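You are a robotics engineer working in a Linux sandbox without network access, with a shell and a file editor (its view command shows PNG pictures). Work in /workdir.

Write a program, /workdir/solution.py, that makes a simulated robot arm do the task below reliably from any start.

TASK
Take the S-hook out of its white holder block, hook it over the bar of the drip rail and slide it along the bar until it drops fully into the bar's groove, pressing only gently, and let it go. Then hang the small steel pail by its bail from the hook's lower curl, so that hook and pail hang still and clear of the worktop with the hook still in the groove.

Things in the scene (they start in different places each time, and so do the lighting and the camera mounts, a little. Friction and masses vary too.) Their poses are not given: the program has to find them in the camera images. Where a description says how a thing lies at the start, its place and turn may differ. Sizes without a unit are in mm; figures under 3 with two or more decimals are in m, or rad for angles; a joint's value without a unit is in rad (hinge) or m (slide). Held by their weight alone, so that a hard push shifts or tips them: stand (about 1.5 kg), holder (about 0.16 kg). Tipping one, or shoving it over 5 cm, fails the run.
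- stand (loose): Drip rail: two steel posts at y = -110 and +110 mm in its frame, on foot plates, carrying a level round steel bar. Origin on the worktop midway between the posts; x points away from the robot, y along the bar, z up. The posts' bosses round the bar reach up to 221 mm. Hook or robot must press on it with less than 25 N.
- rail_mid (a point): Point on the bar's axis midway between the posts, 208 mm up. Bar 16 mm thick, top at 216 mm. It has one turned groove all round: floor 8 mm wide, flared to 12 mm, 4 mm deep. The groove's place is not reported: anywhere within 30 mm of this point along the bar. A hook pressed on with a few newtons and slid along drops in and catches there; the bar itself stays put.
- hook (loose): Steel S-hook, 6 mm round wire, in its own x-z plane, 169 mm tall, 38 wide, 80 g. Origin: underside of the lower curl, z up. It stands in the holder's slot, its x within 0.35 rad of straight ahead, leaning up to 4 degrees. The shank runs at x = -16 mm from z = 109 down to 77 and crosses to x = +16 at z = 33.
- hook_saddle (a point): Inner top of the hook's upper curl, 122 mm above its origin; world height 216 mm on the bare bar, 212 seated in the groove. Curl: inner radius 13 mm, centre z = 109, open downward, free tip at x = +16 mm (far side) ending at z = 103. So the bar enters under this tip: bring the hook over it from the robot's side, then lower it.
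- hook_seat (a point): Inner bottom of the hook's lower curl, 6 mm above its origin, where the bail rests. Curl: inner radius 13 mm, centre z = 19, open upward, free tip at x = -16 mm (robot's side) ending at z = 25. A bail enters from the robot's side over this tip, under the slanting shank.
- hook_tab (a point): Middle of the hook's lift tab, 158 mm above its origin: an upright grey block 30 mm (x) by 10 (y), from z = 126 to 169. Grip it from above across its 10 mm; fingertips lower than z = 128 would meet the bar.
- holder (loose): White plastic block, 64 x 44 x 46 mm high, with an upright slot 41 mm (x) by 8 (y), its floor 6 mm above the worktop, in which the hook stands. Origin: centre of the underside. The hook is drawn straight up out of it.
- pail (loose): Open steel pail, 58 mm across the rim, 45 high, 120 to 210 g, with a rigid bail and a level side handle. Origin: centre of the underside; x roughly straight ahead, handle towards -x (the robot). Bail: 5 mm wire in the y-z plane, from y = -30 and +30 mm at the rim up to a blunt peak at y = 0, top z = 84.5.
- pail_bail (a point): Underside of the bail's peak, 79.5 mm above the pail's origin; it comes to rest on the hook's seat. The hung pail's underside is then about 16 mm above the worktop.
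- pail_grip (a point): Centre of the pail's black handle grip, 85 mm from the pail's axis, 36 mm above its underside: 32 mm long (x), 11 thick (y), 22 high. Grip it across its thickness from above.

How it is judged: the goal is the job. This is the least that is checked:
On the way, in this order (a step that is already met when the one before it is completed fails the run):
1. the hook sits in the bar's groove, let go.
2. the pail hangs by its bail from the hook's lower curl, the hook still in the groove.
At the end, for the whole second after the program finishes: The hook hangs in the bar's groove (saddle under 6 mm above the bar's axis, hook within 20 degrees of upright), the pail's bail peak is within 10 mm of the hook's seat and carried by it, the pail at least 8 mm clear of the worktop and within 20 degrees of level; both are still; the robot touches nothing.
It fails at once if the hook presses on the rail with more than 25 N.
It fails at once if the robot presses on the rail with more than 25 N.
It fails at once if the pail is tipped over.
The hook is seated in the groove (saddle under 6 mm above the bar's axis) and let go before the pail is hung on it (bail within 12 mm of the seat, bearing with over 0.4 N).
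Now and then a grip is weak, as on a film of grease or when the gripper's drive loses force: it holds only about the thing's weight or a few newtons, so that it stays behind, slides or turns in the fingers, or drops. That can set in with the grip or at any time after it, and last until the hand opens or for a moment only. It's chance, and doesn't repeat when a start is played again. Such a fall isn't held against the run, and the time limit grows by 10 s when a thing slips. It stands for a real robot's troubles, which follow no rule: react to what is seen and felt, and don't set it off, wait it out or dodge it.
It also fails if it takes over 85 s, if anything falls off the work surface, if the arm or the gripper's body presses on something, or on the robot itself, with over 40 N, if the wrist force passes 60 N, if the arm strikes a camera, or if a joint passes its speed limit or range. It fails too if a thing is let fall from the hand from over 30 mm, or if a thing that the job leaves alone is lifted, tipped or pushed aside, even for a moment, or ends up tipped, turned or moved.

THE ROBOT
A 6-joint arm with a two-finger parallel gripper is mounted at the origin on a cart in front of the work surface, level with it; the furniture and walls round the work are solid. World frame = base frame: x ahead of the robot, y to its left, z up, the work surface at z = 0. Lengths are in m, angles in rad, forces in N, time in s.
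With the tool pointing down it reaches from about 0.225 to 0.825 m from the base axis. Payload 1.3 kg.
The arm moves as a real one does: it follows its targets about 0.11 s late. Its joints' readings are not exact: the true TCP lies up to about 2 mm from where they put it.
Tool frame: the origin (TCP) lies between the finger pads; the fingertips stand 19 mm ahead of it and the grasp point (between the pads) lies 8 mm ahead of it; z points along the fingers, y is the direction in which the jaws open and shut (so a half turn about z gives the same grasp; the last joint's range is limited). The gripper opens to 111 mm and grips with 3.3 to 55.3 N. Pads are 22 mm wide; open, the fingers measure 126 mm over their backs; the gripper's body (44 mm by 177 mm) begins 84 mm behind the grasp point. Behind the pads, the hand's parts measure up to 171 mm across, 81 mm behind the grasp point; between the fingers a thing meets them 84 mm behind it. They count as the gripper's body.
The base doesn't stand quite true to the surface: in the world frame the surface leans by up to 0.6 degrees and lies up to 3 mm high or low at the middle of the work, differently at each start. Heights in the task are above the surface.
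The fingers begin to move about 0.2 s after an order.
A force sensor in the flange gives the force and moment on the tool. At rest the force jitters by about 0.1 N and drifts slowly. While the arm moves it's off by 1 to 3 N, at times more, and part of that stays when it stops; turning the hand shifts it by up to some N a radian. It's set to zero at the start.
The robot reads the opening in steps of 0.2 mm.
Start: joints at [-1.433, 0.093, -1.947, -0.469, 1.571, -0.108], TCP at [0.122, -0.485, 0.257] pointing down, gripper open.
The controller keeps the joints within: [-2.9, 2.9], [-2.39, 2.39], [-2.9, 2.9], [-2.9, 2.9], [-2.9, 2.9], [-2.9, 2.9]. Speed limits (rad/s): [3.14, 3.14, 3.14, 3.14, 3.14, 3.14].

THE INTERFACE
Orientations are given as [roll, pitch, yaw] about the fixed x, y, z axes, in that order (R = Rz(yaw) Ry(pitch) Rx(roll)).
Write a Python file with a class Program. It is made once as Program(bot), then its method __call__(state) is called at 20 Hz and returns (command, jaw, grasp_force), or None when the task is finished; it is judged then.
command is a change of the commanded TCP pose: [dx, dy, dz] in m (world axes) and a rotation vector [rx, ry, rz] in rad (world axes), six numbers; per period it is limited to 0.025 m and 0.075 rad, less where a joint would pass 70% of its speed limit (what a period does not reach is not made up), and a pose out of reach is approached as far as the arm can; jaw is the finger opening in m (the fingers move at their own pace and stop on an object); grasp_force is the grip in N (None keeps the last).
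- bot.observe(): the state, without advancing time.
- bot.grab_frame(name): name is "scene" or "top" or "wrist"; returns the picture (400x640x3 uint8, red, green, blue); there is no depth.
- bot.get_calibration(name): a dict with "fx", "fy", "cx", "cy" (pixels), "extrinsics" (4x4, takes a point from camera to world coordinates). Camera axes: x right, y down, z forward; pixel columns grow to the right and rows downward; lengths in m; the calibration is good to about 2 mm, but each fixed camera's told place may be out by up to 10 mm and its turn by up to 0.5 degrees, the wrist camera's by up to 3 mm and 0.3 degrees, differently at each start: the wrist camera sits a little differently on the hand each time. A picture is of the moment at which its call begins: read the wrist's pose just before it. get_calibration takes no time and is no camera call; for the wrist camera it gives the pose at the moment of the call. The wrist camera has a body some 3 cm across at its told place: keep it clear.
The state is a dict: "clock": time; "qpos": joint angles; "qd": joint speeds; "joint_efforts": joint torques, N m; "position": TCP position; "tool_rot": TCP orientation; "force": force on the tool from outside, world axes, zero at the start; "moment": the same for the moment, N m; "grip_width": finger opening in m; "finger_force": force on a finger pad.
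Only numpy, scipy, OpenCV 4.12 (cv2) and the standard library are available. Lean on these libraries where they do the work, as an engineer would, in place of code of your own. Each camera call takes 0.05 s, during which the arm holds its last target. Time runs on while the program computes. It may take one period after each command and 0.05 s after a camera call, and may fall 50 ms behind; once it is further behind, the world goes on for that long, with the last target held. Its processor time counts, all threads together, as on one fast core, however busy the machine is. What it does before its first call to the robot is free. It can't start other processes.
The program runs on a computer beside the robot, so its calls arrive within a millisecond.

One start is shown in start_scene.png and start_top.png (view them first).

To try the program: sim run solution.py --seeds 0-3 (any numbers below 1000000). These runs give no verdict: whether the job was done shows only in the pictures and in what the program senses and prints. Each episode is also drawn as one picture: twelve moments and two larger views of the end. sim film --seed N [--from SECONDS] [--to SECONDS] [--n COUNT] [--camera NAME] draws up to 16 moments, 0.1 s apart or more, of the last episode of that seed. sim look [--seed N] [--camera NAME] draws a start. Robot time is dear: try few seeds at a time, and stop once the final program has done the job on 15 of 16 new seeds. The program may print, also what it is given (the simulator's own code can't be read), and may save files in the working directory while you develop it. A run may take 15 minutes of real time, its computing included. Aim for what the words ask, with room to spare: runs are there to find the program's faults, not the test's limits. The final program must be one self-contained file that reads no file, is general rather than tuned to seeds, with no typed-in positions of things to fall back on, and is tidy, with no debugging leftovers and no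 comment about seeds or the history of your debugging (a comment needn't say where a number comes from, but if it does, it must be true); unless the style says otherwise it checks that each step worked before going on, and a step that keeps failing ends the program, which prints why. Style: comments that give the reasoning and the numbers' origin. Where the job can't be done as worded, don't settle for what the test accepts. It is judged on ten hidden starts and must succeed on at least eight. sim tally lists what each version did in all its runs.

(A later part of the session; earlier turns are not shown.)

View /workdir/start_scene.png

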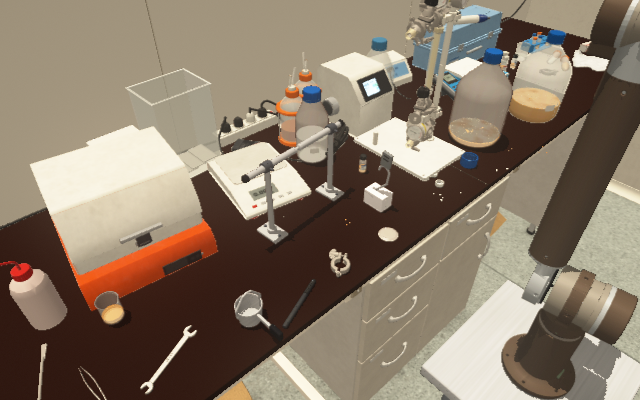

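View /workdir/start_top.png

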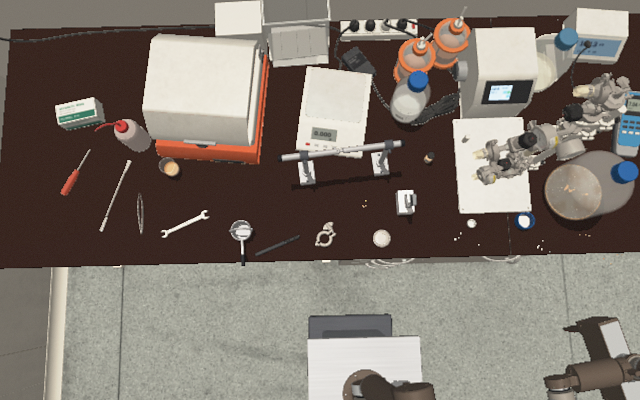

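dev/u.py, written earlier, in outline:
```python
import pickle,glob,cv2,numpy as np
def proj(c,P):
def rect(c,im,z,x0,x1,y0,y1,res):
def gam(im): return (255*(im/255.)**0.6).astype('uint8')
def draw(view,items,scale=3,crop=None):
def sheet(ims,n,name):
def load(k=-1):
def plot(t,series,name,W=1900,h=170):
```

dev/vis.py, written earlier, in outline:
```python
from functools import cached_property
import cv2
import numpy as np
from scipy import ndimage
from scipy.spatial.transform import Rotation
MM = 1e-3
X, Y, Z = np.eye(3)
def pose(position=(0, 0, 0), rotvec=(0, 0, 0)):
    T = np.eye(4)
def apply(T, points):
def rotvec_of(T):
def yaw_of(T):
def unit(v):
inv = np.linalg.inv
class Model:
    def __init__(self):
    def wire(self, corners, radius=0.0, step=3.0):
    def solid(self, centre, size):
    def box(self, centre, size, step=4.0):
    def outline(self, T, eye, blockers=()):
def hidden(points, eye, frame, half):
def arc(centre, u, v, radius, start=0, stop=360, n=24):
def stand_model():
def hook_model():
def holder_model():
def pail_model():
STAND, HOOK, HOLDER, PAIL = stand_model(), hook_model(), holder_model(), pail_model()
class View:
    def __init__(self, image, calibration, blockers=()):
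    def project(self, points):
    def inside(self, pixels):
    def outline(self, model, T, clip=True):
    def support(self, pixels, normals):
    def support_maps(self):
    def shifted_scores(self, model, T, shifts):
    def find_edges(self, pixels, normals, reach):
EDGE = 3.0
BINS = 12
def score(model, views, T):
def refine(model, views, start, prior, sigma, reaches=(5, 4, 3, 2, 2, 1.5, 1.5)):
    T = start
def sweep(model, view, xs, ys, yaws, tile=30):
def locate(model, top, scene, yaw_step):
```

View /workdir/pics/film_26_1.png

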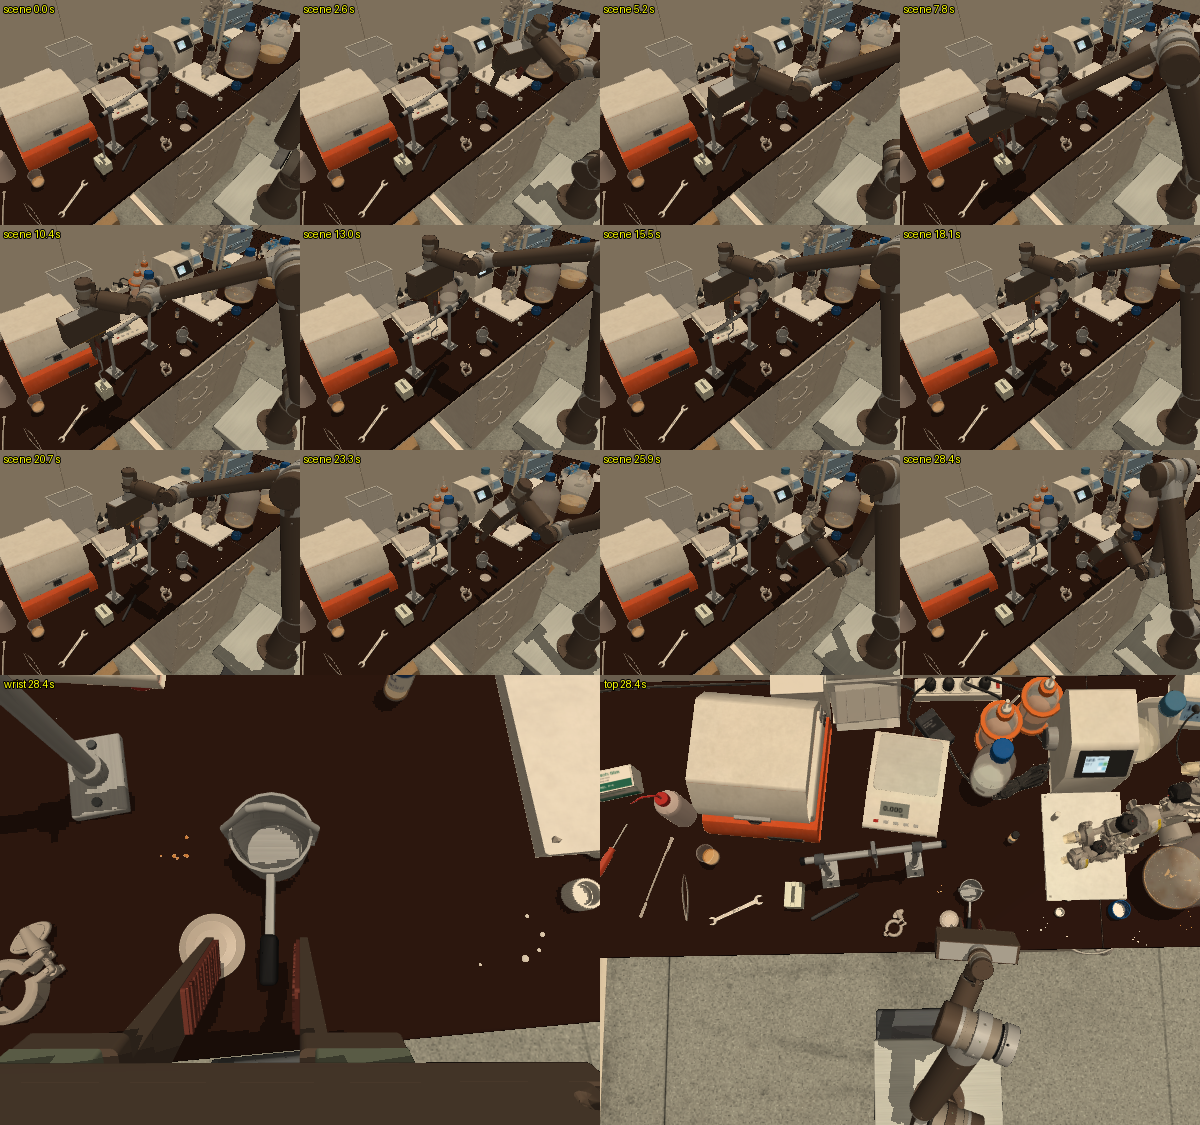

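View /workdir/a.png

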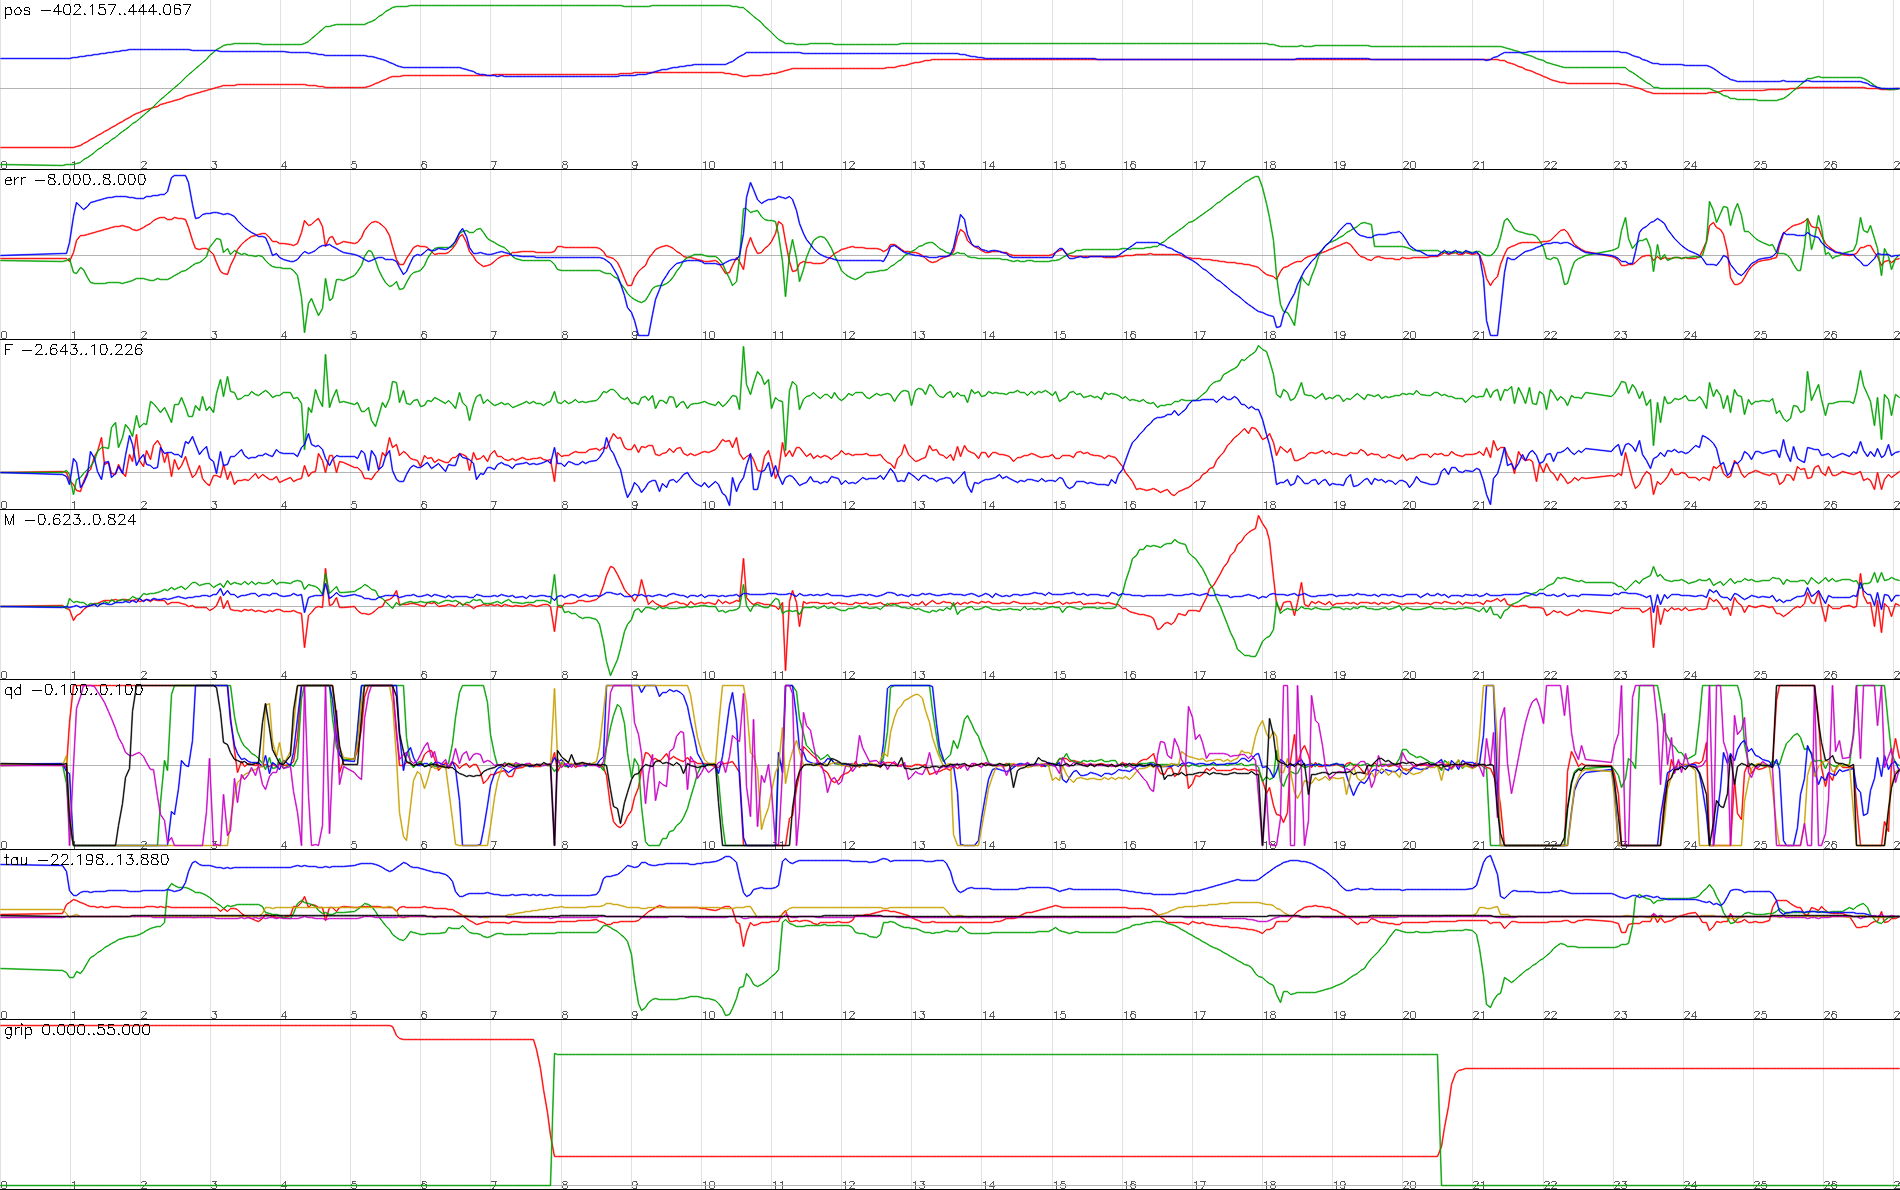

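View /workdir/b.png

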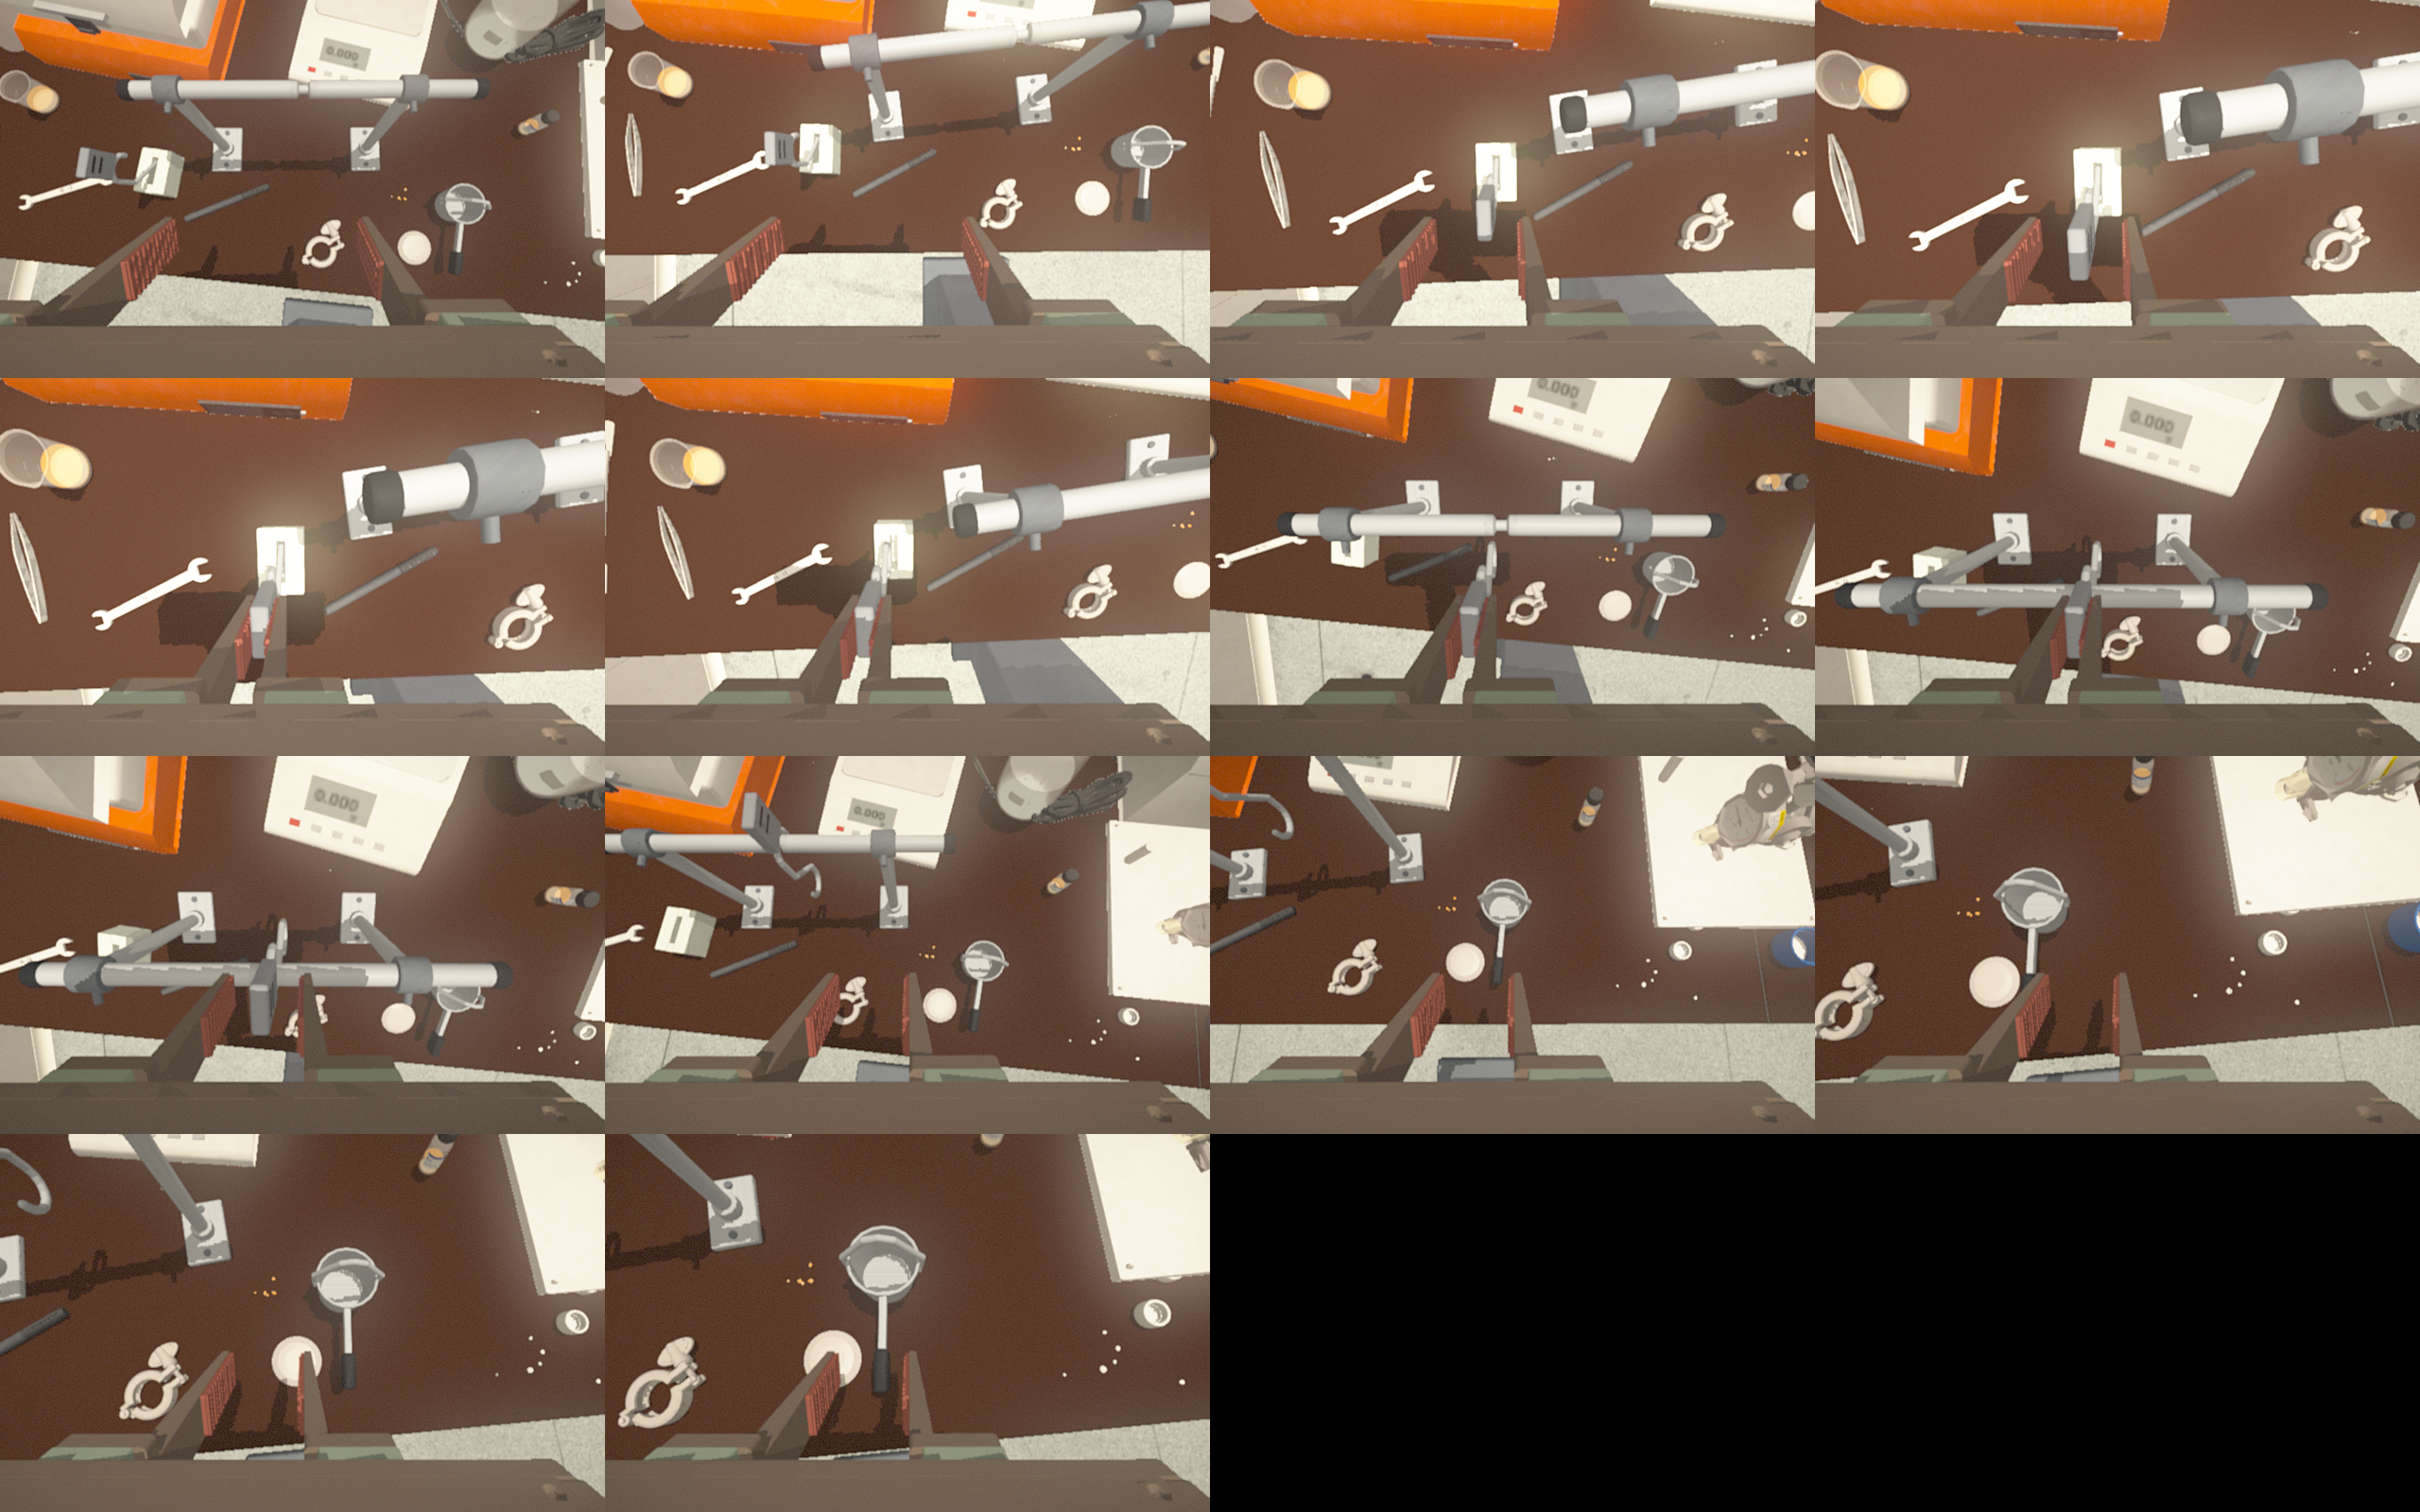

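```bash
cd /workdir/dev; cat > tp.py <<'E'
from u import *
from vis import *
import vis
from scipy.optimize import minimize
np.set_printoptions(precision=2,suppress=True,linewidth=150)
L=load();V=[View(v[4],v[3],v[1]) for v in L['views']]
T=pose((.5186,-.0893,.0005),-.089*Z)
vs=V[-4:]+[V[2],V[3],V[-6],V[8]]
T,s=fit(PAIL,vs[:4],T,(.003,.003,.003,.007,.007,.1));print(T[:3,3]*1e3,np.degrees(rotvec_of(T)),s)
ims=[draw(v,[(PAIL,T)],5,(480,640)) for v in vs]
sheet(ims,4,'../a.png')
# bail plane rectification
o=[]
for v in (V[-4],V[-3],V[-2],V[-1]):
    y,z=np.meshgrid(np.arange(.045,-.045,-.0002),np.arange(.095,.02,-.0002))
    uv=v.project(apply(T,np.stack([0*y,y,z],-1))).astype('f4');o.append(cv2.remap(v.image,uv[...,0],uv[...,1],cv2.INTER_CUBIC)[...,::-1])
sheet(o,4,'../b.png')
E
python3 tp.py
```

View /workdir/a.png

```text
[518.84 -89.56   0.32] [ 0.06  0.46 -5.34] 0.6772933878153757
```

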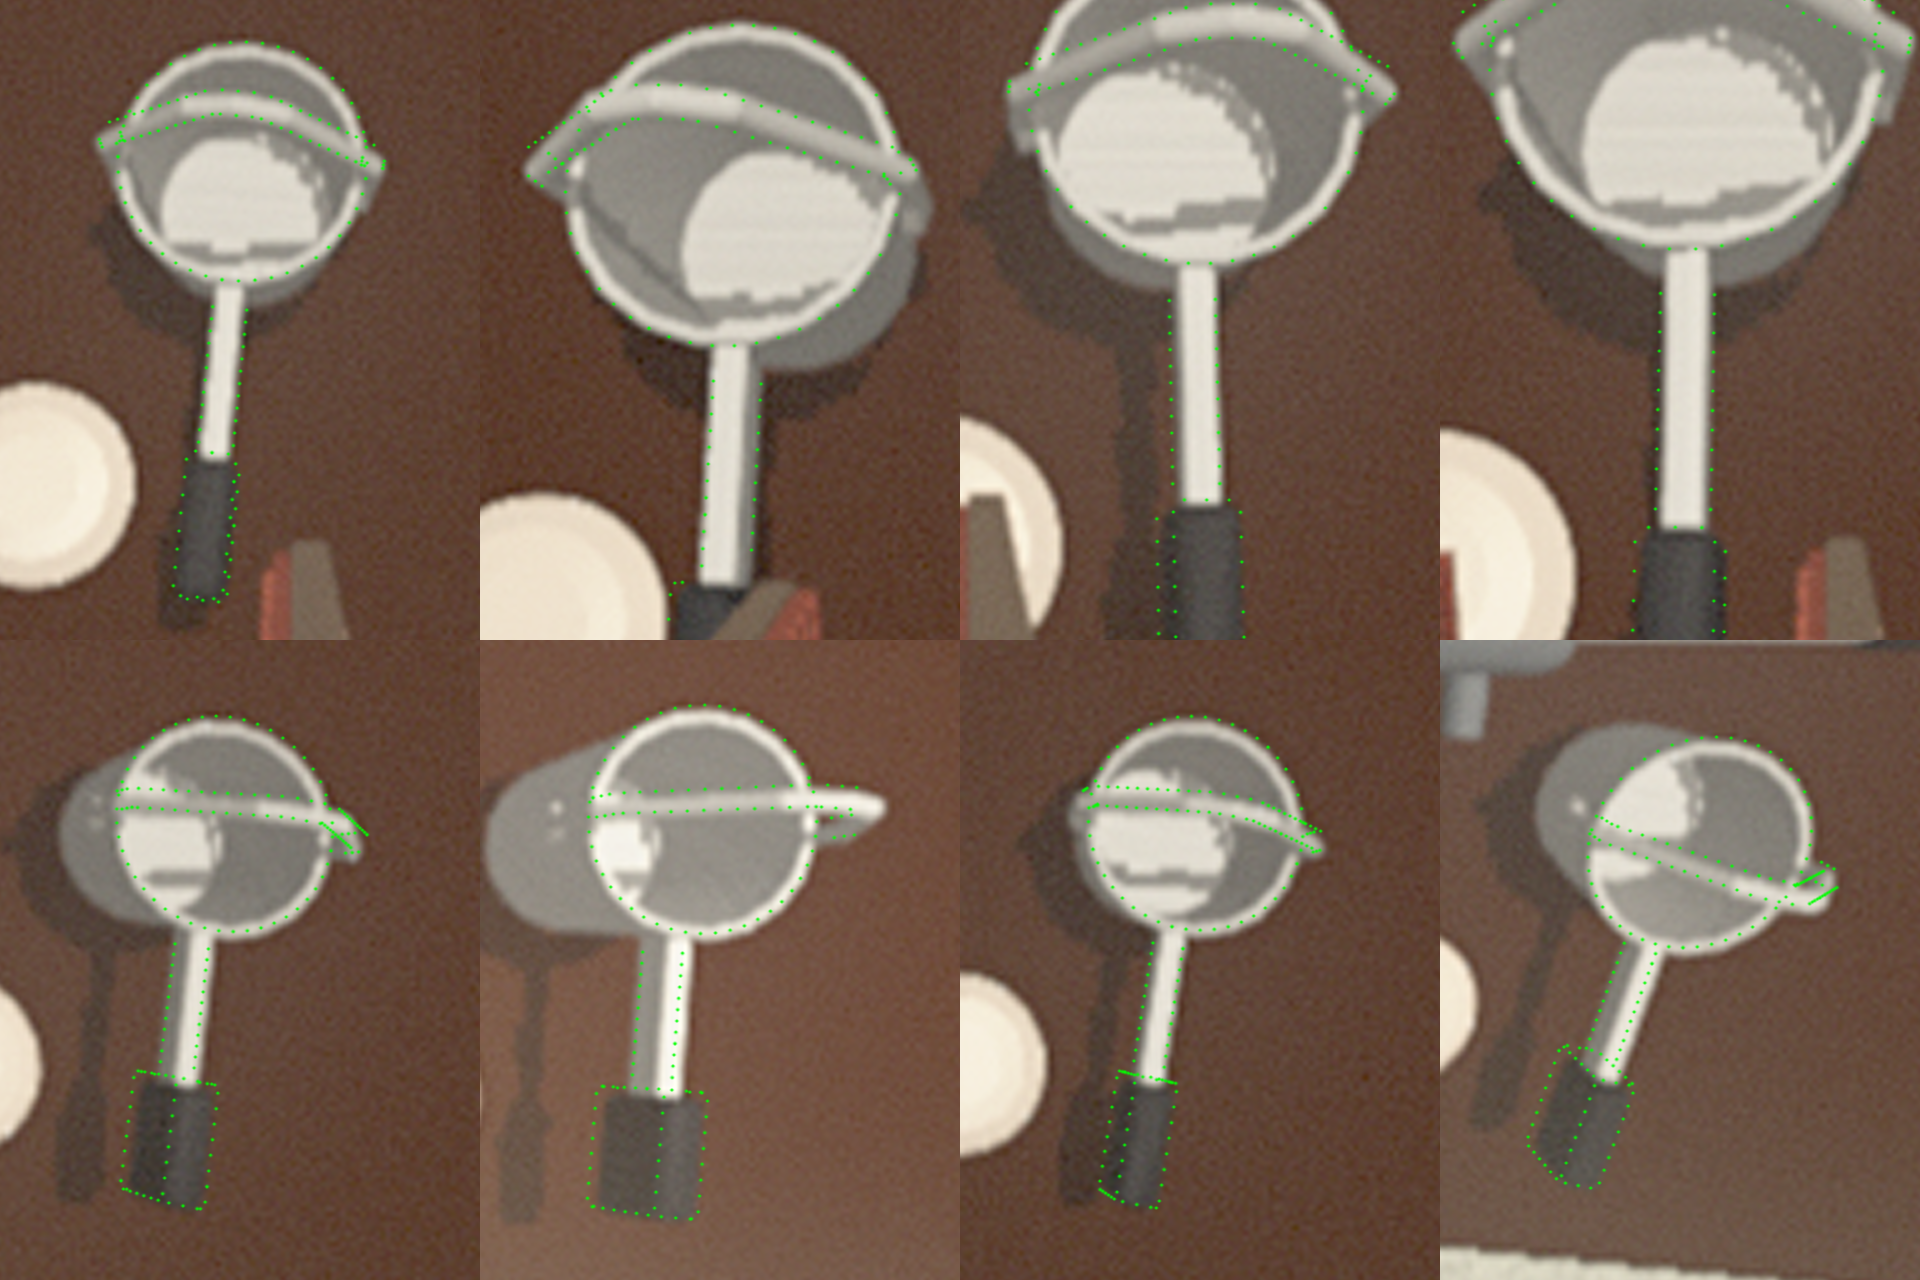

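```bash
cd /workdir/dev; cat > tp2.py <<'E'
from u import *
from vis import *
np.set_printoptions(precision=2,suppress=True,linewidth=150)
L=load();V=[View(v[4],v[3],v[1]) for v in L['views']]
T=pose((.5188,-.0895,.0003),-.093*Z)
vs=V[-4:]+[V[2],V[3],V[-6],V[8]]
def mk(p):
    m = Model().wire(arc((0, 0, p['rz']), X, Y, p['rr'], n=48),p['rw'])
    m.box((-50,0,p['hz']),(40,p['hw'],p['hh'])).box((-85, 0, 36), (32, p['gw'], p['gh']))
    m.wire([(0, -30, 47), (0, -p['ky'], p['kz']),(0,-p['my'],p['mz']), (0, -p['fy'], 82), (0, p['fy'], 82),(0,p['my'],p['mz']), (0, p['ky'], p['kz']), (0, 30, 47)], 2.5)
    return m
p=dict(rz=45,rr=28,rw=1,hz=36,hw=6,hh=12,gw=11,gh=22,ky=30,kz=55,fy=5,my=15,mz=72)
Ts=[T]*len(vs)
def cost(m):
    t=0
    for v,T in zip(vs,Ts):
        _,px,n=v.outline(m,T);g,w=v.find_edges(px,n,2);t+=(w*np.exp(-g*g/.7)).mean()
    return t/len(vs)
for it in range(5):
    m=mk(p);T=refine(m,vs[:4],T,T,(.003,.003,.003,.003,.003,.1))[0];Ts=[refine(m,[v],T,T,(.002,.002,.0003,.001,.001,.002),(3,2,1.5))[0] for v in vs]
    for k in p:
        c=[(cost(mk({**p,k:p[k]+d})),d) for d in np.array([-2,-1,-.5,0,.5,1,2])*(.3 if k=='rw' else 1) if p[k]+d>0]
        p[k]+=max(c)[1]
    print({k:round(float(x),1) for k,x in p.items()},max(c)[0],T[:3,3]*1e3)
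sheet([draw(v,[(mk(p),T)],4,(480,560)) for v,T in zip(vs,Ts)],4,'../a.png')
E
python3 tp2.py
```

View /workdir/a.png

```text
{'rz': 44.5, 'rr': 27.5, 'rw': 1.3, 'hz': 36.0, 'hw': 6.0, 'hh': 11.5, 'gw': 9.0, 'gh': 21.5, 'ky': 28.0, 'kz': 54.0, 'fy': 7.0, 'my': 16.0, 'mz': 72.0} 0.5168288170248203 [519.56 -89.51  -0.93]
{'rz': 44.5, 'rr': 27.5, 'rw': 1.4, 'hz': 35.5, 'hw': 5.5, 'hh': 10.5, 'gw': 9.0, 'gh': 21.5, 'ky': 27.5, 'kz': 54.0, 'fy': 7.0, 'my': 15.5, 'mz': 72.0} 0.5471670011205936 [519.07 -89.62   0.5 ]
{'rz': 44.0, 'rr': 27.5, 'rw': 1.4, 'hz': 36.0, 'hw': 5.5, 'hh': 9.5, 'gw': 9.0, 'gh': 20.5, 'ky': 27.5, 'kz': 54.0, 'fy': 6.5, 'my': 15.0, 'mz': 72.0} 0.5676203172476353 [518.91 -89.61   0.9 ]
{'rz': 44.0, 'rr': 27.5, 'rw': 1.4, 'hz': 36.0, 'hw': 5.5, 'hh': 9.5, 'gw': 9.0, 'gh': 20.0, 'ky': 27.5, 'kz': 54.0, 'fy': 6.5, 'my': 14.5, 'mz': 72.0} 0.5725800042685325 [518.91 -89.61   1.24]
{'rz': 44.0, 'rr': 27.5, 'rw': 1.4, 'hz': 36.0, 'hw': 5.5, 'hh': 9.0, 'gw': 9.0, 'gh': 20.0, 'ky': 27.5, 'kz': 54.0, 'fy': 7.0, 'my': 14.5, 'mz': 72.0} 0.573467424857463 [518.86 -89.61   1.34]
```

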